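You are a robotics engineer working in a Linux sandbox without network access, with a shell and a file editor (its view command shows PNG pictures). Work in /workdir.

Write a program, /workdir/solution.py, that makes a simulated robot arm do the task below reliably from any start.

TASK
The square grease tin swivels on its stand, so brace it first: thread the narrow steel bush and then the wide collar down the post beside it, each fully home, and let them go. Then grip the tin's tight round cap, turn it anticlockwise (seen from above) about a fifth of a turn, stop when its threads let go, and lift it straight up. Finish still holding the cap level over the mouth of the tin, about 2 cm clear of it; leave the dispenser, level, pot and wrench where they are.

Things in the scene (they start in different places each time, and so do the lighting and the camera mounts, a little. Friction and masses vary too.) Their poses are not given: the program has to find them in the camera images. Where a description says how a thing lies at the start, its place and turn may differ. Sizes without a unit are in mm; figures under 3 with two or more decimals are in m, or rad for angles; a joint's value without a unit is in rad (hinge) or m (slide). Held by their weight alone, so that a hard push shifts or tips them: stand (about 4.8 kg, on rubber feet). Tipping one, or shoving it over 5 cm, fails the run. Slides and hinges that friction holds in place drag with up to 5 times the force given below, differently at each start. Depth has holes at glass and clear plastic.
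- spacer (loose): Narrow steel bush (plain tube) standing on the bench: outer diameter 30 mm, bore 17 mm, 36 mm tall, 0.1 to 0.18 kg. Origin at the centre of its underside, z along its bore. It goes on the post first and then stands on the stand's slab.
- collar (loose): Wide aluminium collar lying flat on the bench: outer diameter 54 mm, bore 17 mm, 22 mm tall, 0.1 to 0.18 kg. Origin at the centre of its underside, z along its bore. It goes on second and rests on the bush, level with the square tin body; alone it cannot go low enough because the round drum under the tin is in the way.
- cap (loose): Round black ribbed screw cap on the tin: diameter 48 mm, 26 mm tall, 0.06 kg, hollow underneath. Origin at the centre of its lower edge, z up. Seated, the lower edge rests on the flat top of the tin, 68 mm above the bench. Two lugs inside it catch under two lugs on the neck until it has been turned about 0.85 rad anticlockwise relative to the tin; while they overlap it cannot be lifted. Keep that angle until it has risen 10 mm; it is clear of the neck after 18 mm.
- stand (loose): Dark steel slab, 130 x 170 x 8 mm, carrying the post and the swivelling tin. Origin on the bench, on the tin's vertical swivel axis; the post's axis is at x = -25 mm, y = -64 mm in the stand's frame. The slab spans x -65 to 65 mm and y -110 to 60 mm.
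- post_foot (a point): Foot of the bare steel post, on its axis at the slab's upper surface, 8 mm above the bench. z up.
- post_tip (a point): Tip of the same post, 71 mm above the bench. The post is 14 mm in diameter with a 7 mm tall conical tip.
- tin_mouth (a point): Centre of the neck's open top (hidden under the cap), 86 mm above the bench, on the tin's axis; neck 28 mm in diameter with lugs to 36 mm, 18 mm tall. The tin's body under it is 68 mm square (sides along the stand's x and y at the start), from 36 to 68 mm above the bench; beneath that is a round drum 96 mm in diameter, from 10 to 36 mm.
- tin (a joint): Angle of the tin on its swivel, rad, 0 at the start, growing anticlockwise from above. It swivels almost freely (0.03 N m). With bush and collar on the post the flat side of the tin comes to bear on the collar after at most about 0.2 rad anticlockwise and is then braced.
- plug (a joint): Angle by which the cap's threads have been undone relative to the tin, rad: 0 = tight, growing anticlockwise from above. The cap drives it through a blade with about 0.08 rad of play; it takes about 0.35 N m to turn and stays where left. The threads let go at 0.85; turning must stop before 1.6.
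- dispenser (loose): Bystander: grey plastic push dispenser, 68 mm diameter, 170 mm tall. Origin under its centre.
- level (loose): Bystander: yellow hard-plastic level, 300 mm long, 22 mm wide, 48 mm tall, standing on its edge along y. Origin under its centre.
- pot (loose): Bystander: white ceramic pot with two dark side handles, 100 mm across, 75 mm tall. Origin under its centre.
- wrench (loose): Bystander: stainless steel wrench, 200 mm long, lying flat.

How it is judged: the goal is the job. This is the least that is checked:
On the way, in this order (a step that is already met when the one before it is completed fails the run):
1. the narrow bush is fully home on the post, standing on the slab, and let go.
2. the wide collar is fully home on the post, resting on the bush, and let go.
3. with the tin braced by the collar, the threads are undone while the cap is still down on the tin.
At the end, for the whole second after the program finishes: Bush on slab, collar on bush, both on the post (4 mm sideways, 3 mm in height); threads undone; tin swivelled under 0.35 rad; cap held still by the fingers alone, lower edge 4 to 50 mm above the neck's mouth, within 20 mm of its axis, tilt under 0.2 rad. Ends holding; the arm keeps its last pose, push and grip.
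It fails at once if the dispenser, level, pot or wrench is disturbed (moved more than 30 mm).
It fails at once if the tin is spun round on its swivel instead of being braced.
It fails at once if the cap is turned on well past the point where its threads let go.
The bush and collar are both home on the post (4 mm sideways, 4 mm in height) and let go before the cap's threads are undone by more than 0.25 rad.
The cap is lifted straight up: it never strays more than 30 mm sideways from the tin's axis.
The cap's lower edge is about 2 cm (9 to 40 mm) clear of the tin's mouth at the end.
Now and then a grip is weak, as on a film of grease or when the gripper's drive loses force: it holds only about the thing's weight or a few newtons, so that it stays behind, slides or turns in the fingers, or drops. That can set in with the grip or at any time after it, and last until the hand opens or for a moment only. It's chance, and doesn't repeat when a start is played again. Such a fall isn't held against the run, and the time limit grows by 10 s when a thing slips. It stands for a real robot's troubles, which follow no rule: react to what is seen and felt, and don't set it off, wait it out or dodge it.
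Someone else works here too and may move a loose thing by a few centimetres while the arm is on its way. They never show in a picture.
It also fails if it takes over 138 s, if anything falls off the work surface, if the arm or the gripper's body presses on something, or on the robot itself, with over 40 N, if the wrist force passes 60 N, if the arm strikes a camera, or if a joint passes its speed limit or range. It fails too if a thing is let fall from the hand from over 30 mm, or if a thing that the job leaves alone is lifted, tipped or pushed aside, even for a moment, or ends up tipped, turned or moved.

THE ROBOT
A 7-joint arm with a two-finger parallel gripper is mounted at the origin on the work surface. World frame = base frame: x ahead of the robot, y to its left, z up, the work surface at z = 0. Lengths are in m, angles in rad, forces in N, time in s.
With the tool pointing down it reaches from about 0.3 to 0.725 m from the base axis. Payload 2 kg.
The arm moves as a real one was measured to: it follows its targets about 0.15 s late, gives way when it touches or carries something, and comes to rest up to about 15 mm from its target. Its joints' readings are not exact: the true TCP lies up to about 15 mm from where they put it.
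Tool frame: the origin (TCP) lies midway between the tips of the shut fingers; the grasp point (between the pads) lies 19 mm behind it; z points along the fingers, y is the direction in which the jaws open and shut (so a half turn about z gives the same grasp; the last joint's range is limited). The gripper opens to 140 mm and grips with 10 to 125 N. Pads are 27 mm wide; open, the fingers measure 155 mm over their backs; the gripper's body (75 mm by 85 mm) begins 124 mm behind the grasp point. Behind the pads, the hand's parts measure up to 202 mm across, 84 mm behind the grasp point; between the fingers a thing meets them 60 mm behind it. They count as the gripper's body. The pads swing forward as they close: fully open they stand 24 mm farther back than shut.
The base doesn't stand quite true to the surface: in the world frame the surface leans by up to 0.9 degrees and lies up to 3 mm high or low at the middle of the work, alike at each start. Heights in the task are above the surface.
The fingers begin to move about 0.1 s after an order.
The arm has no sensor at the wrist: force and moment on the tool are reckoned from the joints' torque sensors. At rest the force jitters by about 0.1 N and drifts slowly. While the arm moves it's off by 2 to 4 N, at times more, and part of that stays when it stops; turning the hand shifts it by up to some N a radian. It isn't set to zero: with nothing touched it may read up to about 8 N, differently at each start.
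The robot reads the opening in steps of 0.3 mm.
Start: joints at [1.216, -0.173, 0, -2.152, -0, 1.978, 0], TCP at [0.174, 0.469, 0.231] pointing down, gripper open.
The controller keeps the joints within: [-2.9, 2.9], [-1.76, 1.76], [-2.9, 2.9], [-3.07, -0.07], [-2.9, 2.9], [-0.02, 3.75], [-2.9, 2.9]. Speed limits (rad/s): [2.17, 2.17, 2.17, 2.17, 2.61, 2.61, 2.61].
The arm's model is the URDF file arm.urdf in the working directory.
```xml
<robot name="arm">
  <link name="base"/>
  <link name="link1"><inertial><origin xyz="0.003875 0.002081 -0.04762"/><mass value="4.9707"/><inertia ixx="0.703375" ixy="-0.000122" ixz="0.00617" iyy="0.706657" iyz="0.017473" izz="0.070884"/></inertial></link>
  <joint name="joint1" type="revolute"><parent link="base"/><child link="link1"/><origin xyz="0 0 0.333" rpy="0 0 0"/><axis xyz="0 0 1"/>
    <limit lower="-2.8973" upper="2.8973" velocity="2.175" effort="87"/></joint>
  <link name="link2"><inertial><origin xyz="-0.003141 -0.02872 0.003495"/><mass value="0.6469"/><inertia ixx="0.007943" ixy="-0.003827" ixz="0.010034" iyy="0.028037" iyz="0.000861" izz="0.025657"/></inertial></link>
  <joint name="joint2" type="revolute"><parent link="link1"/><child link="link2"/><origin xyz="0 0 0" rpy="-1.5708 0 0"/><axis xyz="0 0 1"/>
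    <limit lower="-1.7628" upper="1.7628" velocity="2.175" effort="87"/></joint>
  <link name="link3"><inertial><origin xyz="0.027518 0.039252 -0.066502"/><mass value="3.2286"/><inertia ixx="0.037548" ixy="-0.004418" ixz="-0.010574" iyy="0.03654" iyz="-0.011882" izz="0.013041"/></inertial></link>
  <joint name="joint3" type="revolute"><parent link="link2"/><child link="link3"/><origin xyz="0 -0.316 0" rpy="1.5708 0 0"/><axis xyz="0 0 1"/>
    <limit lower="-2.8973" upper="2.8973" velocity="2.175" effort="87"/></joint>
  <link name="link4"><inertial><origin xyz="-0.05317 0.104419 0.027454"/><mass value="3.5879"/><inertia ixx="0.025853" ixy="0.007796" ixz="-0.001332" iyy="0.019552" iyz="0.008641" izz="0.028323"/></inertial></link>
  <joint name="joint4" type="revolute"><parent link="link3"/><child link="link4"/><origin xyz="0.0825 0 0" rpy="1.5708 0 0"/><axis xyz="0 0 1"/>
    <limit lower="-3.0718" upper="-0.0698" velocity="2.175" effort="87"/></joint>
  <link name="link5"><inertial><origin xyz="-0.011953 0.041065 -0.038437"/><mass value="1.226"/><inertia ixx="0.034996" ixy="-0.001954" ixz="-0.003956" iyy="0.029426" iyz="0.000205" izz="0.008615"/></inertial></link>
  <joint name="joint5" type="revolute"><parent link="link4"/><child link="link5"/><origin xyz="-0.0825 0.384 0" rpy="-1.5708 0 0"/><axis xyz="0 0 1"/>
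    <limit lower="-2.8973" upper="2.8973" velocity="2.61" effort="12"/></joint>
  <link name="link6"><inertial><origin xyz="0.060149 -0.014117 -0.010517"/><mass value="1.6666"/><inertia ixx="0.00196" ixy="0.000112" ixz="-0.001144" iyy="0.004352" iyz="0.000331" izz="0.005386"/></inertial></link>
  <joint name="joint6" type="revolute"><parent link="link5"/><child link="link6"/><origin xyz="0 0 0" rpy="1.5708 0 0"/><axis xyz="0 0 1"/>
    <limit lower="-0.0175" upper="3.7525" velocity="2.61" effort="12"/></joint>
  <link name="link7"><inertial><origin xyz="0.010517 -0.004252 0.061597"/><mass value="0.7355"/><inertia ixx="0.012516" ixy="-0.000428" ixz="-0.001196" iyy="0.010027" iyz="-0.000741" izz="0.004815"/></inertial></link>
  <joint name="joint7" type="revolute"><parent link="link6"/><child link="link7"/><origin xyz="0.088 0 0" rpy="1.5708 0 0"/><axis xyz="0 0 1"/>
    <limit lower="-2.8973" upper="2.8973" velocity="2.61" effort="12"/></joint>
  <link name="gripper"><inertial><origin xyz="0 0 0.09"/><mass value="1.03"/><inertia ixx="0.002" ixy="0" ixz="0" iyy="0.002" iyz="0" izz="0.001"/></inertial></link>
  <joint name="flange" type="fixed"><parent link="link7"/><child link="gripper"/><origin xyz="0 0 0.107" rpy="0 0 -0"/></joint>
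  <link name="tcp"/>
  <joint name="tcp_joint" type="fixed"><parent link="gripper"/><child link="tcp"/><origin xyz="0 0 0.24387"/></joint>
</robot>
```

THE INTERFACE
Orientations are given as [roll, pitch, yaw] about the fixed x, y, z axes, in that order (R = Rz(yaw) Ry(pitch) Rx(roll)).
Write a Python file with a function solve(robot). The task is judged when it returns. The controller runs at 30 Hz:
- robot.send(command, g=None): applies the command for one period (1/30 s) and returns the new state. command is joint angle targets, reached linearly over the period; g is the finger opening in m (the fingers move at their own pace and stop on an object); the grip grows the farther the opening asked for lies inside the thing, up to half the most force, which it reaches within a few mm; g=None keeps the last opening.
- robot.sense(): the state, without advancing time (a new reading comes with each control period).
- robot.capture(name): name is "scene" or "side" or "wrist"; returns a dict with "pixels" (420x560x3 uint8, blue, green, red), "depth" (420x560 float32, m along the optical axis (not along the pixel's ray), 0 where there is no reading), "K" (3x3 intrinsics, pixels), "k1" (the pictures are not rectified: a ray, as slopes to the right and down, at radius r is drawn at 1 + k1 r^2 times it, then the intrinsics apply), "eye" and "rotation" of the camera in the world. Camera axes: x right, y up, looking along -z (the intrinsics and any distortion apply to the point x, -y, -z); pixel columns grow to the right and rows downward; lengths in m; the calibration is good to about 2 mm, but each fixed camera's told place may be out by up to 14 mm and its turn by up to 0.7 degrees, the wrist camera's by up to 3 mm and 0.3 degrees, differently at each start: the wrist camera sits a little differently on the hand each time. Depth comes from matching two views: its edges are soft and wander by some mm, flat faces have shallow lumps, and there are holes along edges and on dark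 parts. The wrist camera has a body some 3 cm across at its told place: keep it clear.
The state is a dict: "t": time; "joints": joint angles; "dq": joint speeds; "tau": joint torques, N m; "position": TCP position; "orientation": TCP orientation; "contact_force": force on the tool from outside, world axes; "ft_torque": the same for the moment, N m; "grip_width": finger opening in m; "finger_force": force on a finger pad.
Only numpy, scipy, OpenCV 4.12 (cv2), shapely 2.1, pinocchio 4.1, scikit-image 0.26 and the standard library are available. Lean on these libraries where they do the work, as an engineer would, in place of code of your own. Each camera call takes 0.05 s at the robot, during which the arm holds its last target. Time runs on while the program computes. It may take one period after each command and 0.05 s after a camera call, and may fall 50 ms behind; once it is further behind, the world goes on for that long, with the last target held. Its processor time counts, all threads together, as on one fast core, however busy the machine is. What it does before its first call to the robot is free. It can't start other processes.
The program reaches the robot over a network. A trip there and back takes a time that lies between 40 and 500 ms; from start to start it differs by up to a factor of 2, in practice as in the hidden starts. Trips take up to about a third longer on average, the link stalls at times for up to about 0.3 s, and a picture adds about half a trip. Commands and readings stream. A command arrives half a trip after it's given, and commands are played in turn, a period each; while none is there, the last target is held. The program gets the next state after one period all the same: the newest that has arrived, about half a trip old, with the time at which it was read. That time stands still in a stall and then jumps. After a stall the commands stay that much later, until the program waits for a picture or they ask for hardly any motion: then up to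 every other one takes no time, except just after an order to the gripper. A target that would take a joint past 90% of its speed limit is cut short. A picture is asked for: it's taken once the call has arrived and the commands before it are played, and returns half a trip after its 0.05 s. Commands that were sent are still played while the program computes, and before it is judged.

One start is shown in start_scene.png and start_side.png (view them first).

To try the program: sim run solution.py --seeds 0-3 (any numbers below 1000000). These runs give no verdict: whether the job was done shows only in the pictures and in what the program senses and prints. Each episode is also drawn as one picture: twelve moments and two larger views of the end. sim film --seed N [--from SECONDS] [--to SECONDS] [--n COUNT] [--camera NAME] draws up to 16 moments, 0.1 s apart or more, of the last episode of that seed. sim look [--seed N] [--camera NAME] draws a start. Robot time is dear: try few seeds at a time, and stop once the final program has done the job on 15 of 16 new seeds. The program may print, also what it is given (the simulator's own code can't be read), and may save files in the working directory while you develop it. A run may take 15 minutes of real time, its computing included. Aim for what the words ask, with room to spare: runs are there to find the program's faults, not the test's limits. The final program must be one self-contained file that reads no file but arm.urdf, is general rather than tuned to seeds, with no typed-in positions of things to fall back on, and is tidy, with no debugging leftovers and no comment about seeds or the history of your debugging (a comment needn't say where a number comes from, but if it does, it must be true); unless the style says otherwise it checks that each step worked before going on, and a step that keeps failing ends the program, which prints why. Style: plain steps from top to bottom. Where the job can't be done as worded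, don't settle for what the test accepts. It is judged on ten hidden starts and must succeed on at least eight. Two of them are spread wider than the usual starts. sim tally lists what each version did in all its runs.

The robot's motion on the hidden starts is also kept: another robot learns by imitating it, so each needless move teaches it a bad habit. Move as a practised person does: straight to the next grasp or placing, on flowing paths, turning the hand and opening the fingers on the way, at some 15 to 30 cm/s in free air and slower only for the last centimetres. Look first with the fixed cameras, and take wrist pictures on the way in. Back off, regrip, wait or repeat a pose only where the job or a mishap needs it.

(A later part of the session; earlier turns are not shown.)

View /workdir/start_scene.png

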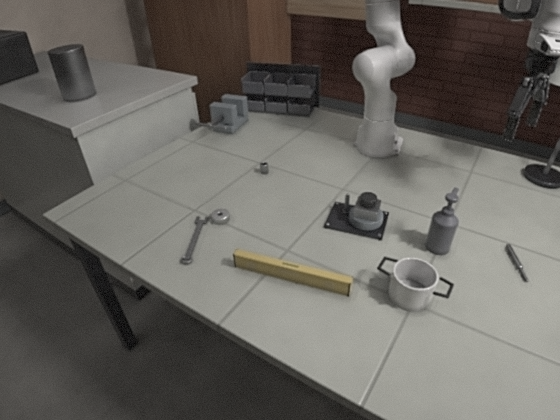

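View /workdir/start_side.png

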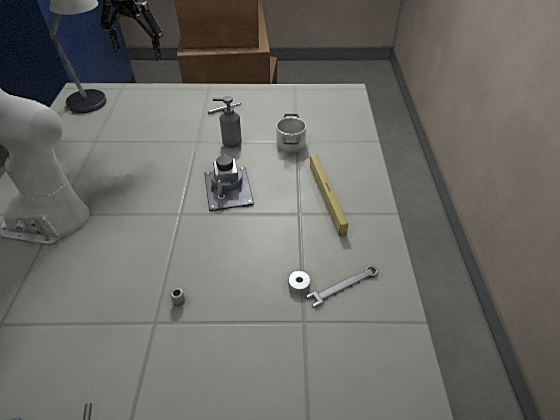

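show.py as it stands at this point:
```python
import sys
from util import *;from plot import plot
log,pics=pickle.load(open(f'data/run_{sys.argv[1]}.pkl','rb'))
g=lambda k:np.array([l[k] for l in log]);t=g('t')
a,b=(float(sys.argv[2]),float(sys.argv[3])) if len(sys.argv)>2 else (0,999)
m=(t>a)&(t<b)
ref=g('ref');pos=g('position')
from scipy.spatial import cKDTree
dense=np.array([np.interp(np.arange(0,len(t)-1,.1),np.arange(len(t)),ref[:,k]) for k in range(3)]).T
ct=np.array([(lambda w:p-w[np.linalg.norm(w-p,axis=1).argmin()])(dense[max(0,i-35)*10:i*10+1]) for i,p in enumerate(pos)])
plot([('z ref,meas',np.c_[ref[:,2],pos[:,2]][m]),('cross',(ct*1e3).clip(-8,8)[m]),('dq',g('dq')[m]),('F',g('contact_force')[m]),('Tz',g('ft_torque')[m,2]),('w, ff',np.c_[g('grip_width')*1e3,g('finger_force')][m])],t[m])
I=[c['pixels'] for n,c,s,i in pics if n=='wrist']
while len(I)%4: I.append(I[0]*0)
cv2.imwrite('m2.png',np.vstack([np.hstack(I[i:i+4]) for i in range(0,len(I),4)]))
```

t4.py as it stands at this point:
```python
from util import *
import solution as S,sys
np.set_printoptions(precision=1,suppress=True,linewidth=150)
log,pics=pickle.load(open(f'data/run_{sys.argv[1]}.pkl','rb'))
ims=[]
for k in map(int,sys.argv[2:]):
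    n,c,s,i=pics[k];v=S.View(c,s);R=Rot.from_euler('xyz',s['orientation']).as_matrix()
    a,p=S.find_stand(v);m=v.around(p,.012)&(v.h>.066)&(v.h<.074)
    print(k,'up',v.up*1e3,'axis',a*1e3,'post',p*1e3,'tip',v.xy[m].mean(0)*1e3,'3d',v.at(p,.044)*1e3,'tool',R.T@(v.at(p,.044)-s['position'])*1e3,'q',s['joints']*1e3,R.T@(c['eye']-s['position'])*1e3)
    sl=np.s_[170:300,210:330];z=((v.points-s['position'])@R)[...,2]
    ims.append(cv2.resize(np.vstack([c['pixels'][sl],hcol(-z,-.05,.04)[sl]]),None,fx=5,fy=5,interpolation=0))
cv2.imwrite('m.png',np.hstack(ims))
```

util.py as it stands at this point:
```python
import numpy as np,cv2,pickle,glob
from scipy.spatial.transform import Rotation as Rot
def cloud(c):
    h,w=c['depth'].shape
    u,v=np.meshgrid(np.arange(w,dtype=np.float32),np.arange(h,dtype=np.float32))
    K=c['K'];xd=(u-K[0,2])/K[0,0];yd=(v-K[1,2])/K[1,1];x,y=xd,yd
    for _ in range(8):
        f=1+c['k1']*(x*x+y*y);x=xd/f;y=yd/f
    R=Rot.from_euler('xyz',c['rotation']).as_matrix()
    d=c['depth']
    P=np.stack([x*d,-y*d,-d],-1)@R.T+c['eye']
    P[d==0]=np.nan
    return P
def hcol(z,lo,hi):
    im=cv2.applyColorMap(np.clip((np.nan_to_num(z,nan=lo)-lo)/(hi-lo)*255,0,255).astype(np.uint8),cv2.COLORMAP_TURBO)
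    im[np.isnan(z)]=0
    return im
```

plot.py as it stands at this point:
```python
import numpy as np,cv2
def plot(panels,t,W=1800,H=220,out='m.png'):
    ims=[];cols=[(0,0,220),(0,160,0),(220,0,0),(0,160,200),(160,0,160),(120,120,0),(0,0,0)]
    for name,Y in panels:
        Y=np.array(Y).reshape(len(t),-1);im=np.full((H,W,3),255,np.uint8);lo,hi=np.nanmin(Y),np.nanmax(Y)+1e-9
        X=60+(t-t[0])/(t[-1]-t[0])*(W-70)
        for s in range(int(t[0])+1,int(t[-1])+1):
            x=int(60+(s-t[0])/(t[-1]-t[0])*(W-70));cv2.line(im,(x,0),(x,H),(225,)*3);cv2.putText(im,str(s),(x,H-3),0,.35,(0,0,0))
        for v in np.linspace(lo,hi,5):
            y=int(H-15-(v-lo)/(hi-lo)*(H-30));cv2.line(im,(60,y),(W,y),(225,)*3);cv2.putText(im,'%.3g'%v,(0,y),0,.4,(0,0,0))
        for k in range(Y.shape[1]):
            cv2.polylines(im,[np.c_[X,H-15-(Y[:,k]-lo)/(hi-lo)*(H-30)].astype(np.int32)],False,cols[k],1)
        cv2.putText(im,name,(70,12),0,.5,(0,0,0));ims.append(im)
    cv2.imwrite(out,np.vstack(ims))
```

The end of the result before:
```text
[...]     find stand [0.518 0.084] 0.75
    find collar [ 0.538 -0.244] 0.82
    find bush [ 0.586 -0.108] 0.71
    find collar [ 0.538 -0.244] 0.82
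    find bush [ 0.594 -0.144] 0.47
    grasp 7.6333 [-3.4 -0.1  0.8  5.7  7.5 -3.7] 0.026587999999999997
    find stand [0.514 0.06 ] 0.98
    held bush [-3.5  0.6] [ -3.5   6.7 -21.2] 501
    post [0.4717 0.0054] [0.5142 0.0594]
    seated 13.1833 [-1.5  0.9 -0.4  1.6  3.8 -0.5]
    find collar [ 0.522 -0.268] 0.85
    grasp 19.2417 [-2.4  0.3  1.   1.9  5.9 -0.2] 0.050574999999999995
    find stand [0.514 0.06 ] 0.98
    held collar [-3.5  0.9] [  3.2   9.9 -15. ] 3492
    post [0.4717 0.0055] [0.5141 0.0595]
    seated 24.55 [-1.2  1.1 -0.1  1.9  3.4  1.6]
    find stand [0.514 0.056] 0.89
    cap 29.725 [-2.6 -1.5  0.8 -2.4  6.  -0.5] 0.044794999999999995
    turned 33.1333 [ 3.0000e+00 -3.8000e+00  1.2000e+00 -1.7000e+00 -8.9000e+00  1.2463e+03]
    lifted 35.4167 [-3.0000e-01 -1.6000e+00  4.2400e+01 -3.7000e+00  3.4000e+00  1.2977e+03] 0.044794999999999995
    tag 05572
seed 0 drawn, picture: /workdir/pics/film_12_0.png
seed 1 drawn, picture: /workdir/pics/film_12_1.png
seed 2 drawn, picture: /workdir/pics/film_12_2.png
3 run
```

```bash
cd /workdir; python3 show.py 20237 7 16; cp m.png m3.png;  python3 t4.py 20237 2;python3 t4.py 22029 2 3 5 6;  python3 show.py 22029; python3 -c "
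from util import *
for t in('22029','20237','05572'):
    log,pics=pickle.load(open(f'data/run_{t}.pkl','rb'))
    print(log[-1]['fric'].round(2))
"
```

View /workdir/m.png

View /workdir/m3.png

View /workdir/m2.png

```text
find stand [0.7 0.1] 0.97
2 up [ -8.3  28.6 999.6] axis [651.1 126. ] post [646.2  57.5] tip [647.9  61.5] 3d [645.9  58.7  47.1] tool [-8.6  0.6 66.3] q [   99.4   368.1    -5.2 -1761.8   -34.3  2128.8  1763.9] [ -74.    -1.6 -223.1]
find stand [0.6 0.2] 0.98
2 up [ -5.3  21.9 999.7] axis [576.9 188.1] post [545.2 127.1] tip [545.8 127.8] 3d [545.  128.1  45.5] tool [-14.6 -17.8  69.4] q [  252.7    62.7    -3.8 -2185.6   -33.   2237.9  2320.5] [ -71.8   -1.8 -223.1]
find stand [0.6 0.2] 0.99
3 up [ -5.   22.  999.7] axis [576.4 189.1] post [544.8 128. ] tip [545.5 129.1] 3d [544.6 129.   45. ] tool [ -5.8   1.2 -26. ] q [  231.1   266.6     0.2 -2193.2   -33.   2459.4  2308.5] [ -70.4   -3.1 -223.1]
find stand [0.6 0.2] 0.98
5 up [ -5.   21.9 999.7] axis [576.7 187.9] post [545.1 126.8] tip [547.2 131.3] 3d [544.9 127.8  45.4] tool [-17.8   0.2  66.3] q [  218.5    77.8    -0.7 -2180.5   -25.4  2268.9  2284.1] [ -71.8   -1.6 -223. ]
find stand [0.6 0.2] 0.99
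6 up [ -5.3  22.  999.7] axis [576.3 188.7] post [544.8 127.7] tip [544.6 129. ] 3d [544.5 128.6  45.1] tool [-5.8  0.4  4.1] q [  233.5   209.5    -0.7 -2181.8   -28.6  2389.5  2302.2] [ -70.3   -3.2 -223.3]
[[-0.62 -1.3  -0.75 -0.24 -0.77 -0.7  -0.38]
 [ 0.7   0.42  0.9   1.08  0.75  1.08  0.31]]
[[-0.97 -1.8  -0.75  0.07 -0.76 -0.79 -0.44]
 [ 0.65  0.5   0.9   0.88  0.69  1.15  0.24]]
[[-0.69 -1.15 -0.75 -0.15 -0.93 -0.68 -0.39]
 [ 0.16 -0.11  0.9   0.96  0.74  0.65  0.31]]
```

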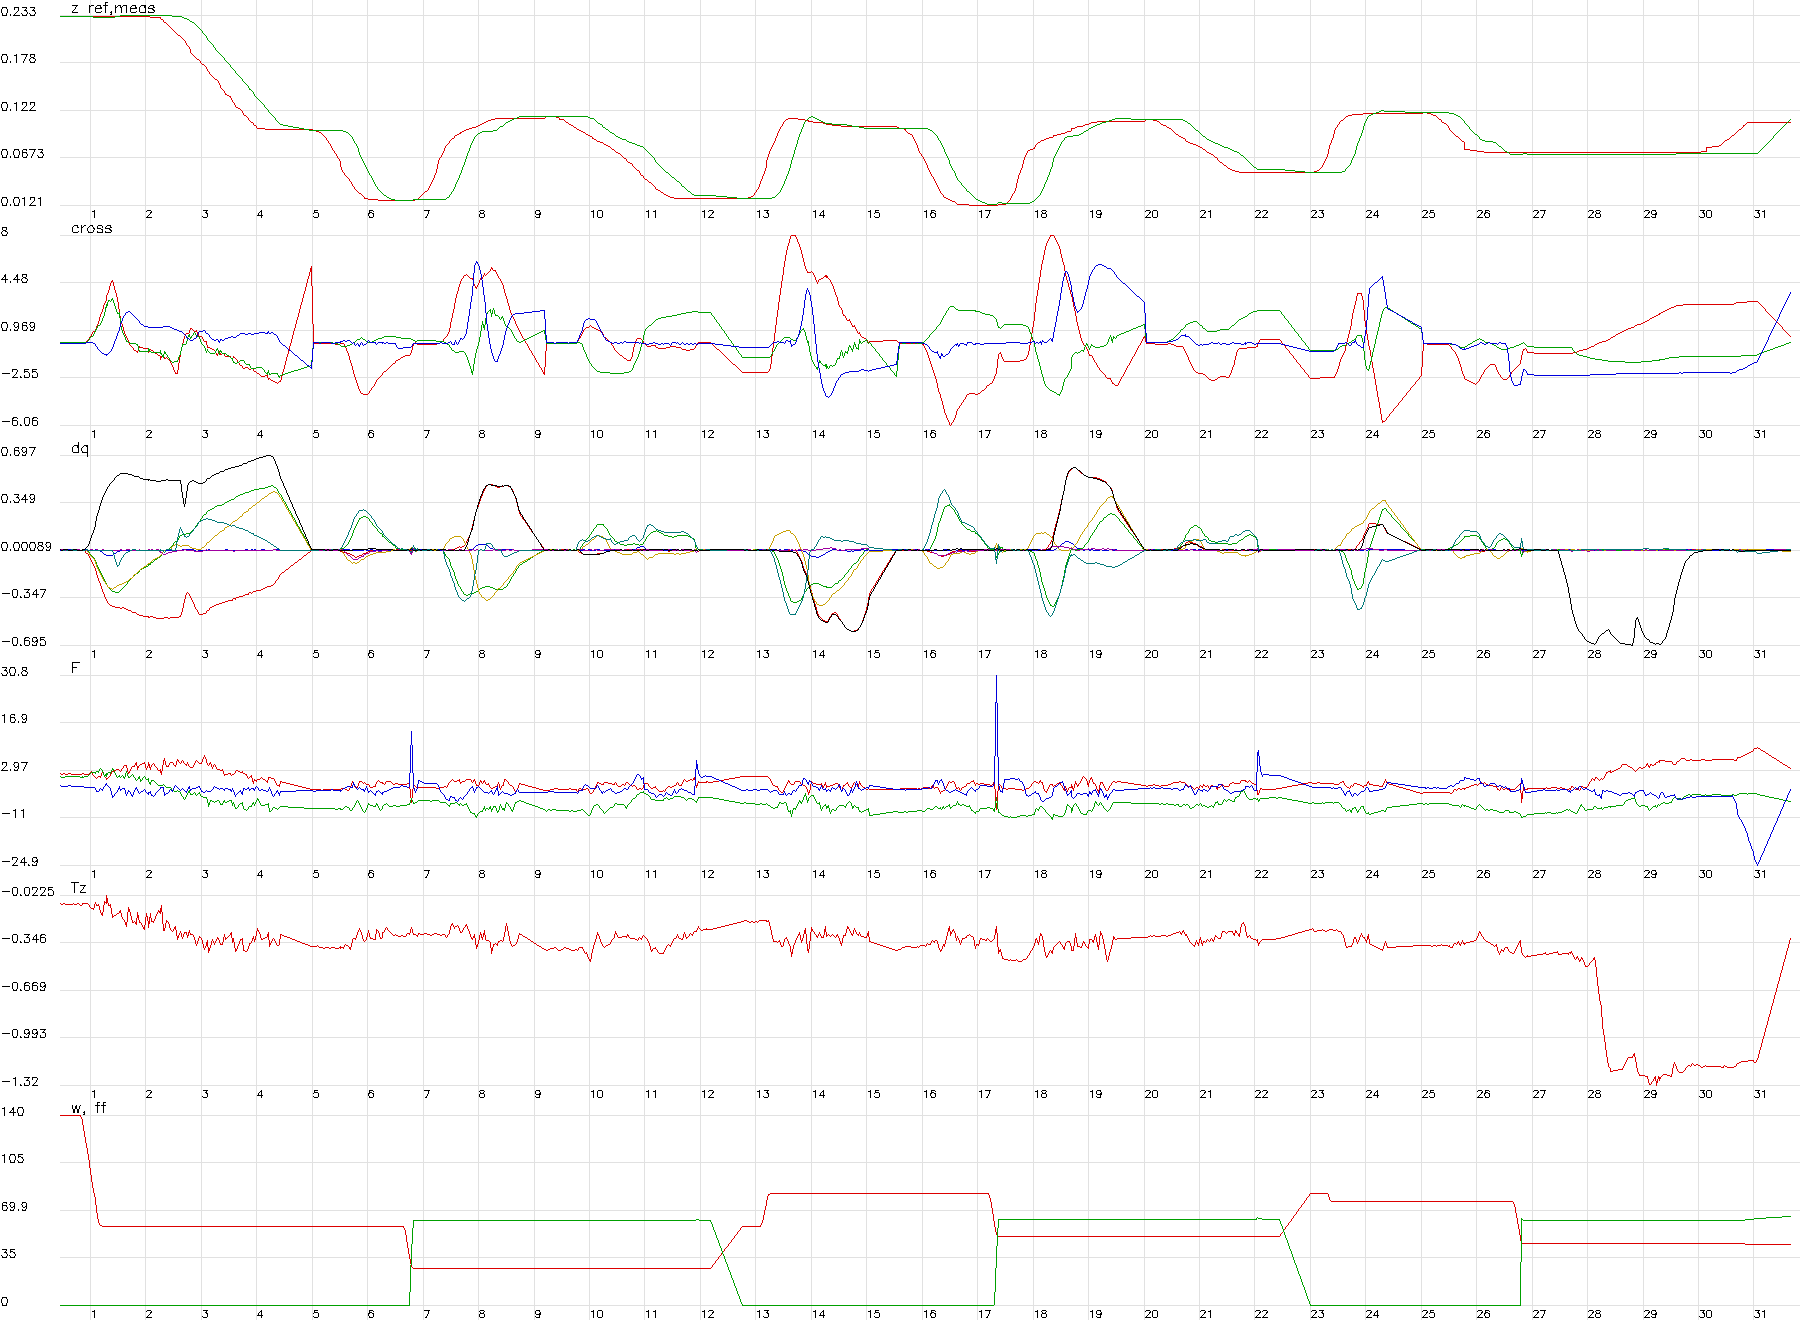

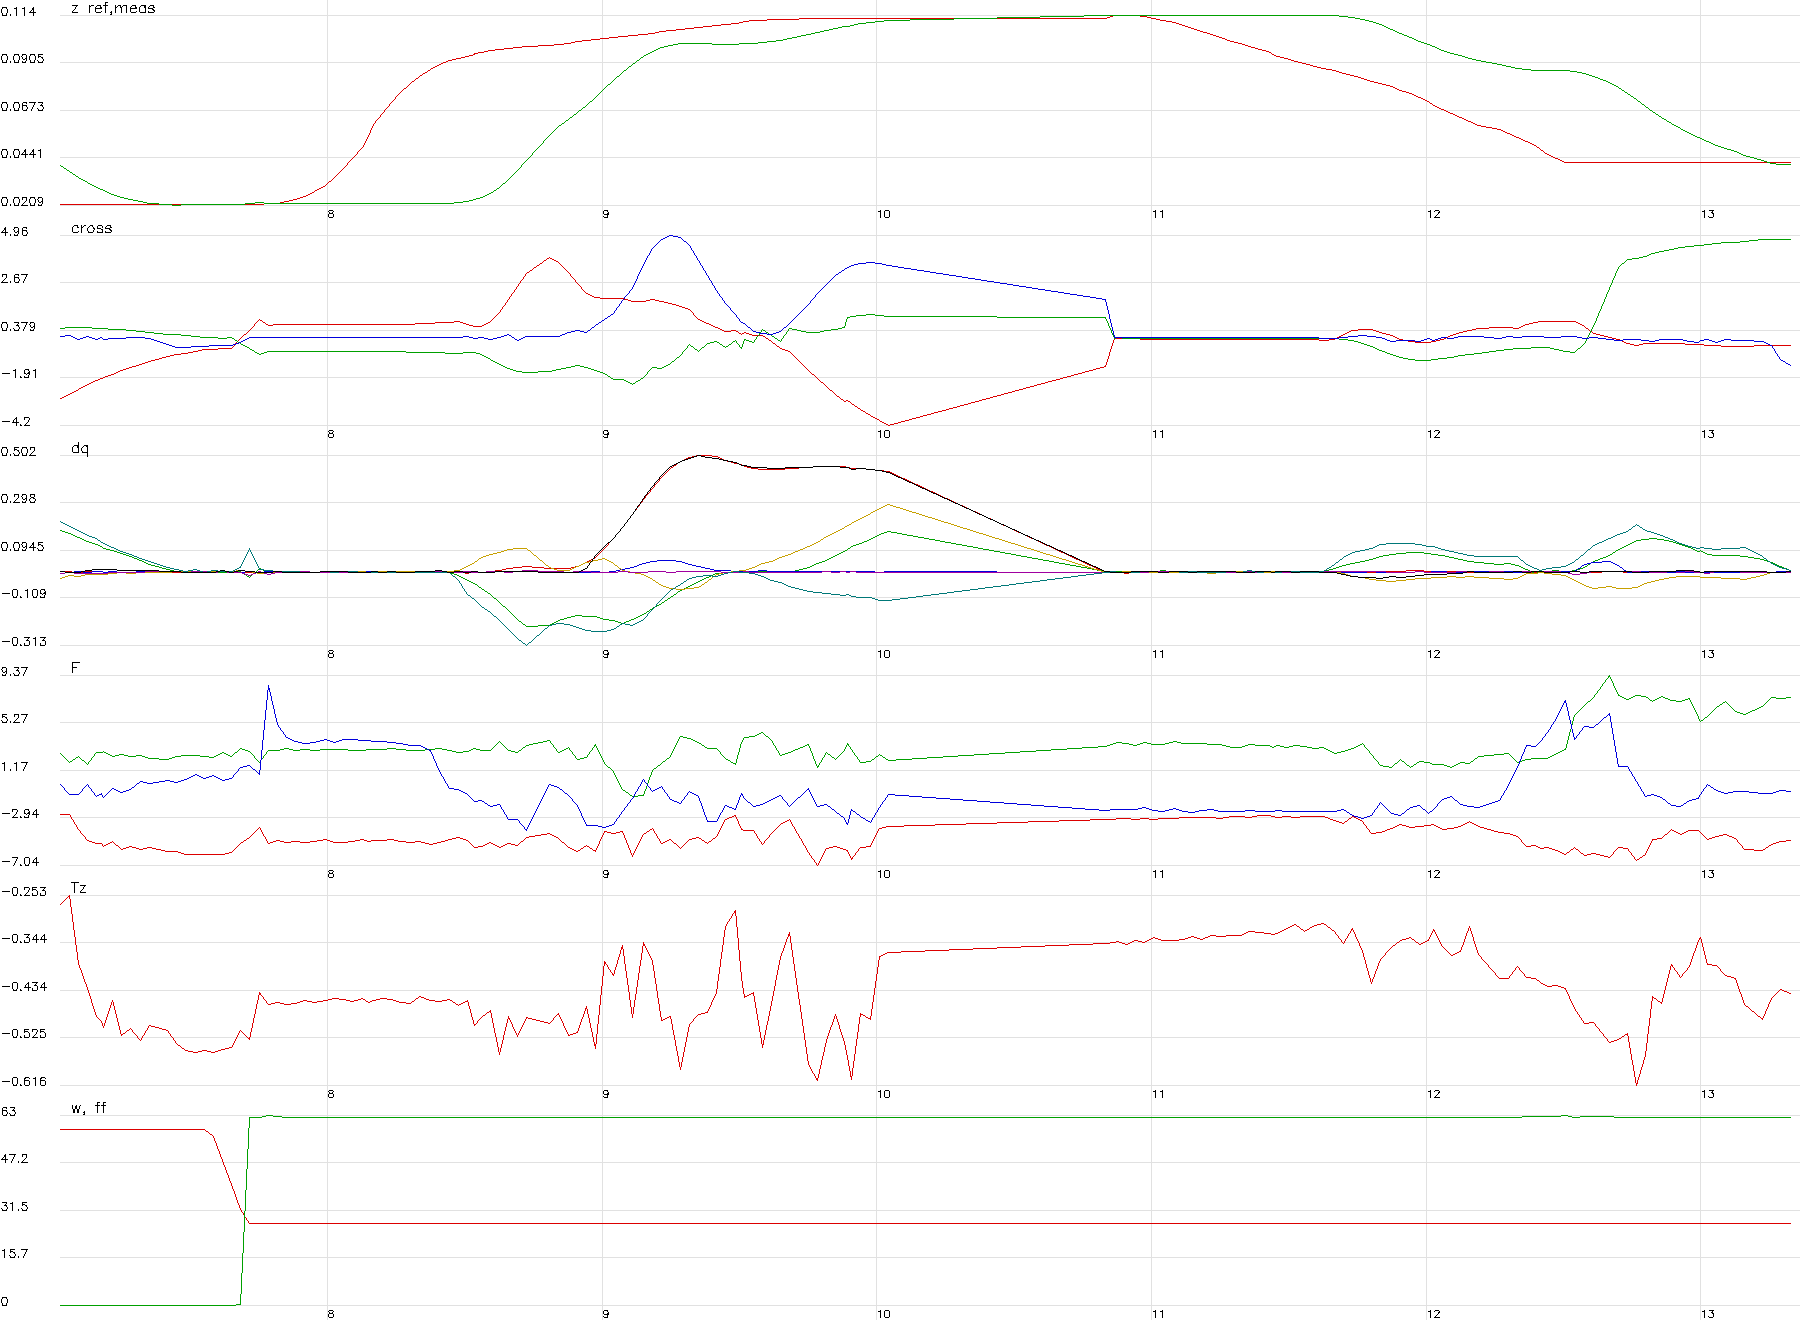

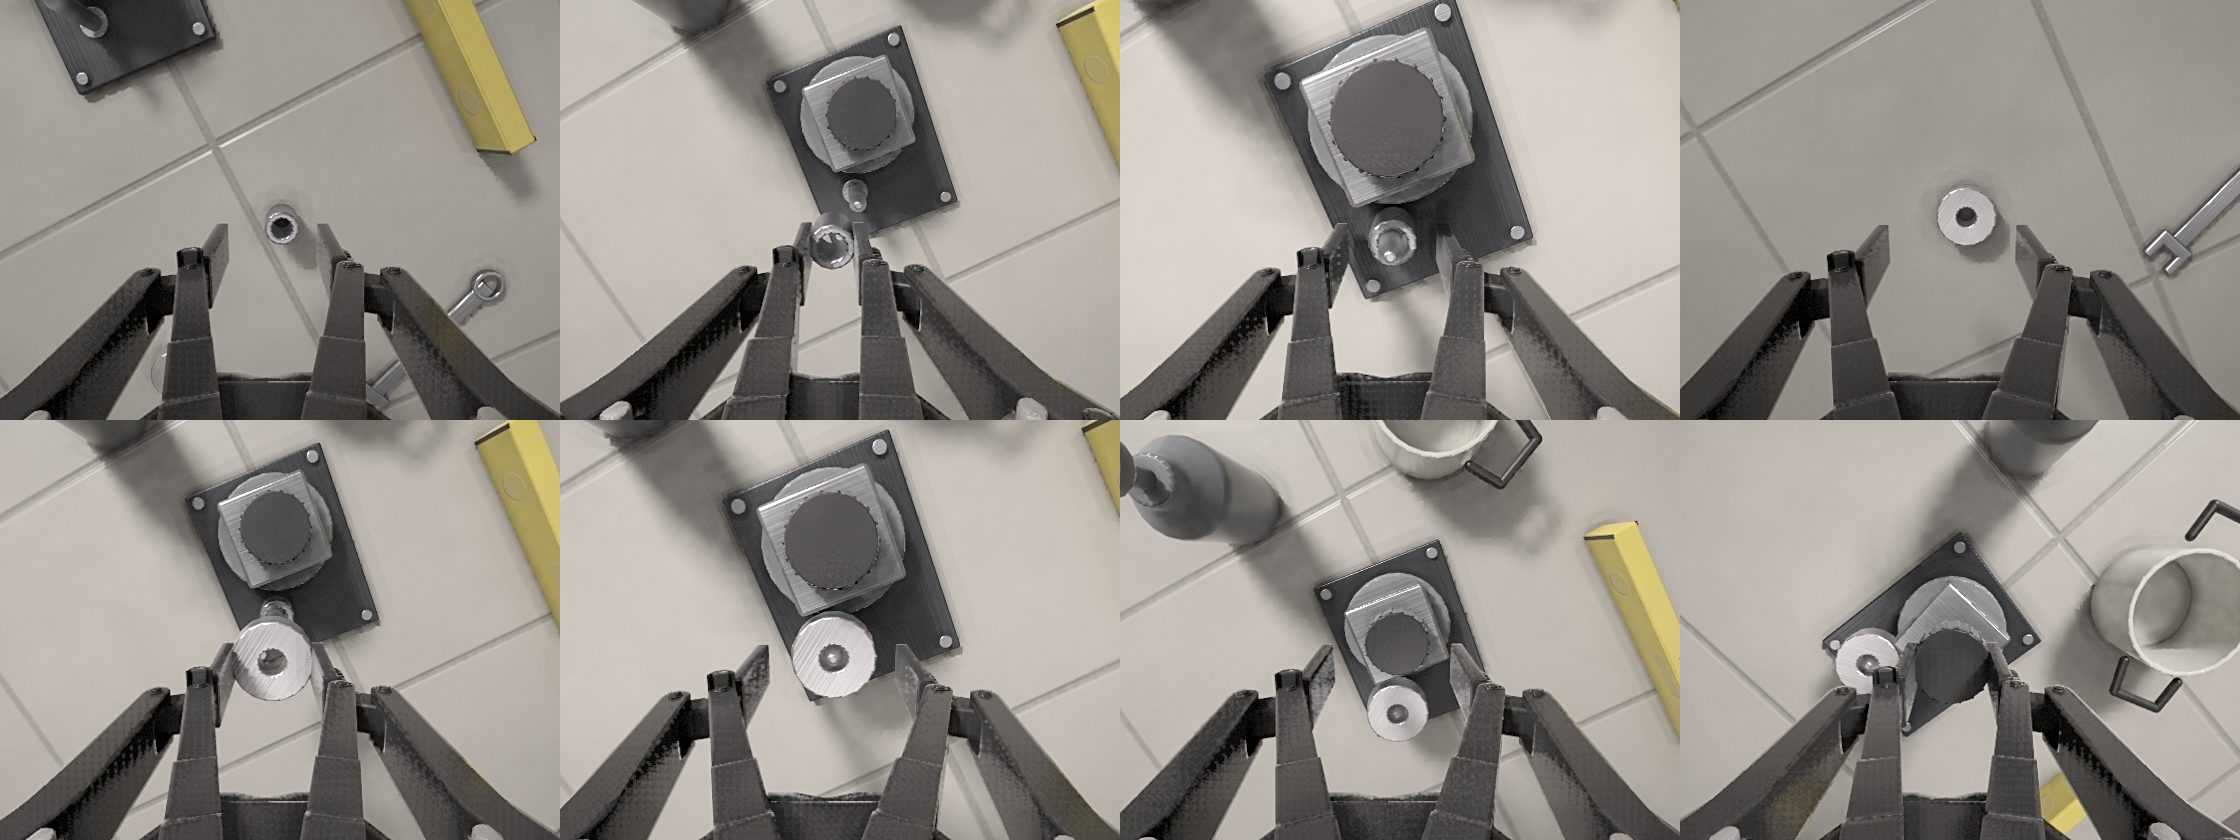

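```bash
cd /workdir; cat > fit2.py <<'E'
from util import *
import pinocchio as pin,sys
np.set_printoptions(precision=2,suppress=True,linewidth=150)
M=pin.buildModelFromUrdf('arm.urdf');D=M.createData();FG=M.getFrameId('gripper')
Kq=np.diag([40,30,50,25,35,25,10.]);Kx=np.diag([400]*3+[15]*3);Dq=np.diag([4,6,5,5,3,2,1.]);Dx=np.diag([37]*3+[2]*3)
for tag in sys.argv[1:]:
    log,pics=pickle.load(open(f'data/run_{tag}.pkl','rb'))
    g=lambda k:np.array([l[k] for l in log]);t=g('t');q=g('joints');dq=g('dq');qc=g('cmd');ff=g('finger_force')
    S=[]
    for i in range(30,len(t)-3):
        if ff[i-3:i+3].max()>0 or not .1<t[i+2]-t[i-2]<.17: continue
        mv=(abs(dq[i-2:i+3])>.015).all(0)
        if mv.sum()<3: continue
        a=(dq[i+2]-dq[i-2])/(t[i+2]-t[i-2]);J=pin.computeFrameJacobian(M,D,q[i],FG,pin.LOCAL_WORLD_ALIGNED)
        K=Kq+J.T@Kx@J;B=Dq+J.T@Dx@J
        dyn=pin.rnea(M,D,q[i],dq[i],a).copy()-pin.computeGeneralizedGravity(M,D,q[i])
        ks=np.arange(i-25,i,.1);C=np.array([np.interp(ks,np.arange(len(t)),qc[:,j]) for j in range(7)]).T
        S.append(((C-q[i])@K-dyn-B@dq[i],mv,dq[i],a))
    P=np.array([[-.85,-1.8,-.75,.07,-.7,-.7,-.44],[.8,.31,.9,1.07,.7,1.15,.3],[0]*7,[0]*7])
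    for it in range(25):
        Y=[];X=[]
        for r,mv,v,a in S:
            x=np.array([v<0,v>0,v,a]);k=(((r-(P*x).sum(0))*mv)**2).sum(1).argmin();Y.append(r[k]);X.append(x)
        Y=np.array(Y);X=np.array(X);mv=np.array([s[1] for s in S]);sd=[]
        for j in(0,1,3,5,6):
            m=mv[:,j];A=X[m,:,j];reg=np.diag([.1,.1,.1 if j else 3,.1])
            P[:,j]+=np.linalg.lstsq(np.vstack([A,reg]),np.r_[Y[m,j]-A@P[:,j],0,0,-reg[2,2]*P[2,j],0],rcond=None)[0];sd.append((Y[m,j]-A@P[:,j]).std())
    print(tag,len(S));print(P,np.array(sd))
E
python3 fit2.py 22029 05572 20237
```

```text
22029 113
[[-0.91 -1.83 -0.75  0.34 -0.7  -0.68 -0.31]
 [ 1.1  -0.3   0.9   1.22  0.7   1.03  0.45]
 [ 0.11  0.21  0.    0.51  0.    1.13  0.8 ]
 [ 0.16  0.56  0.    0.16  0.    0.33  0.06]] [0.16 0.29 0.13 0.29 0.06]
05572 118
[[-1.13 -1.36 -0.75  0.1  -0.7  -0.67 -0.38]
 [ 0.61 -0.11  0.9   1.35  0.7   0.88  0.57]
 [ 0.13  0.46  0.   -0.19  0.    1.45  0.76]
 [ 0.73  0.36  0.    0.35  0.    0.23  0.15]] [0.21 0.26 0.2  0.22 0.1 ]
20237 60
[[-1.34 -1.55 -0.75  0.06 -0.7  -0.22 -0.44]
 [ 0.8  -0.18  0.9   1.19  0.7   0.31  0.64]
 [ 0.04  0.25  0.    0.01  0.    2.69  0.4 ]
 [ 0.48  0.31  0.    0.48  0.   -0.08  0.39]] [0.15 0.11 0.12 0.17 0.08]
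```

```bash
cd /workdir; python3 -c "
from util import *;from plot import plot
ims=[]
for tag in('22029','05572'):
    log,pics=pickle.load(open(f'data/run_{tag}.pkl','rb'))
    g=lambda k:np.array([l[k] for l in log]);t=g('t')
    plot([('tau7,Tz',np.c_[g('tau')[:,6],g('ft_torque')[:,2]]),('q7',g('joints')[:,6])],t,H=280);ims.append(cv2.imread('m.png'))
cv2.imwrite('m.png',np.vstack(ims))
log,pics=pickle.load(open('data/ex1.pkl','rb'))
print(np.array([[l[3]['joints'][6],l[3]['tau'][6],l[3]['ft_torque'][2]] for l in log[-90::6]]).round(2))
"
```

View /workdir/m.png

```text
[[ 2.38  0.06 -0.32]
 [ 2.4   0.01 -0.38]
 [ 2.41  0.06 -0.32]
 [ 2.41  0.08 -0.31]
 [ 2.41  0.08 -0.32]
 [ 2.41 -0.08 -0.32]
 [ 2.41 -0.79 -0.34]
 [ 2.35 -0.87 -0.41]
 [ 2.22 -0.8  -0.34]
 [ 2.03 -0.77 -0.32]
 [ 1.83 -0.75 -0.34]
 [ 1.58 -0.73 -0.35]
 [ 1.39 -0.69 -0.36]
 [ 1.26 -0.69 -0.4 ]
 [ 1.21 -0.76 -0.46]]
```

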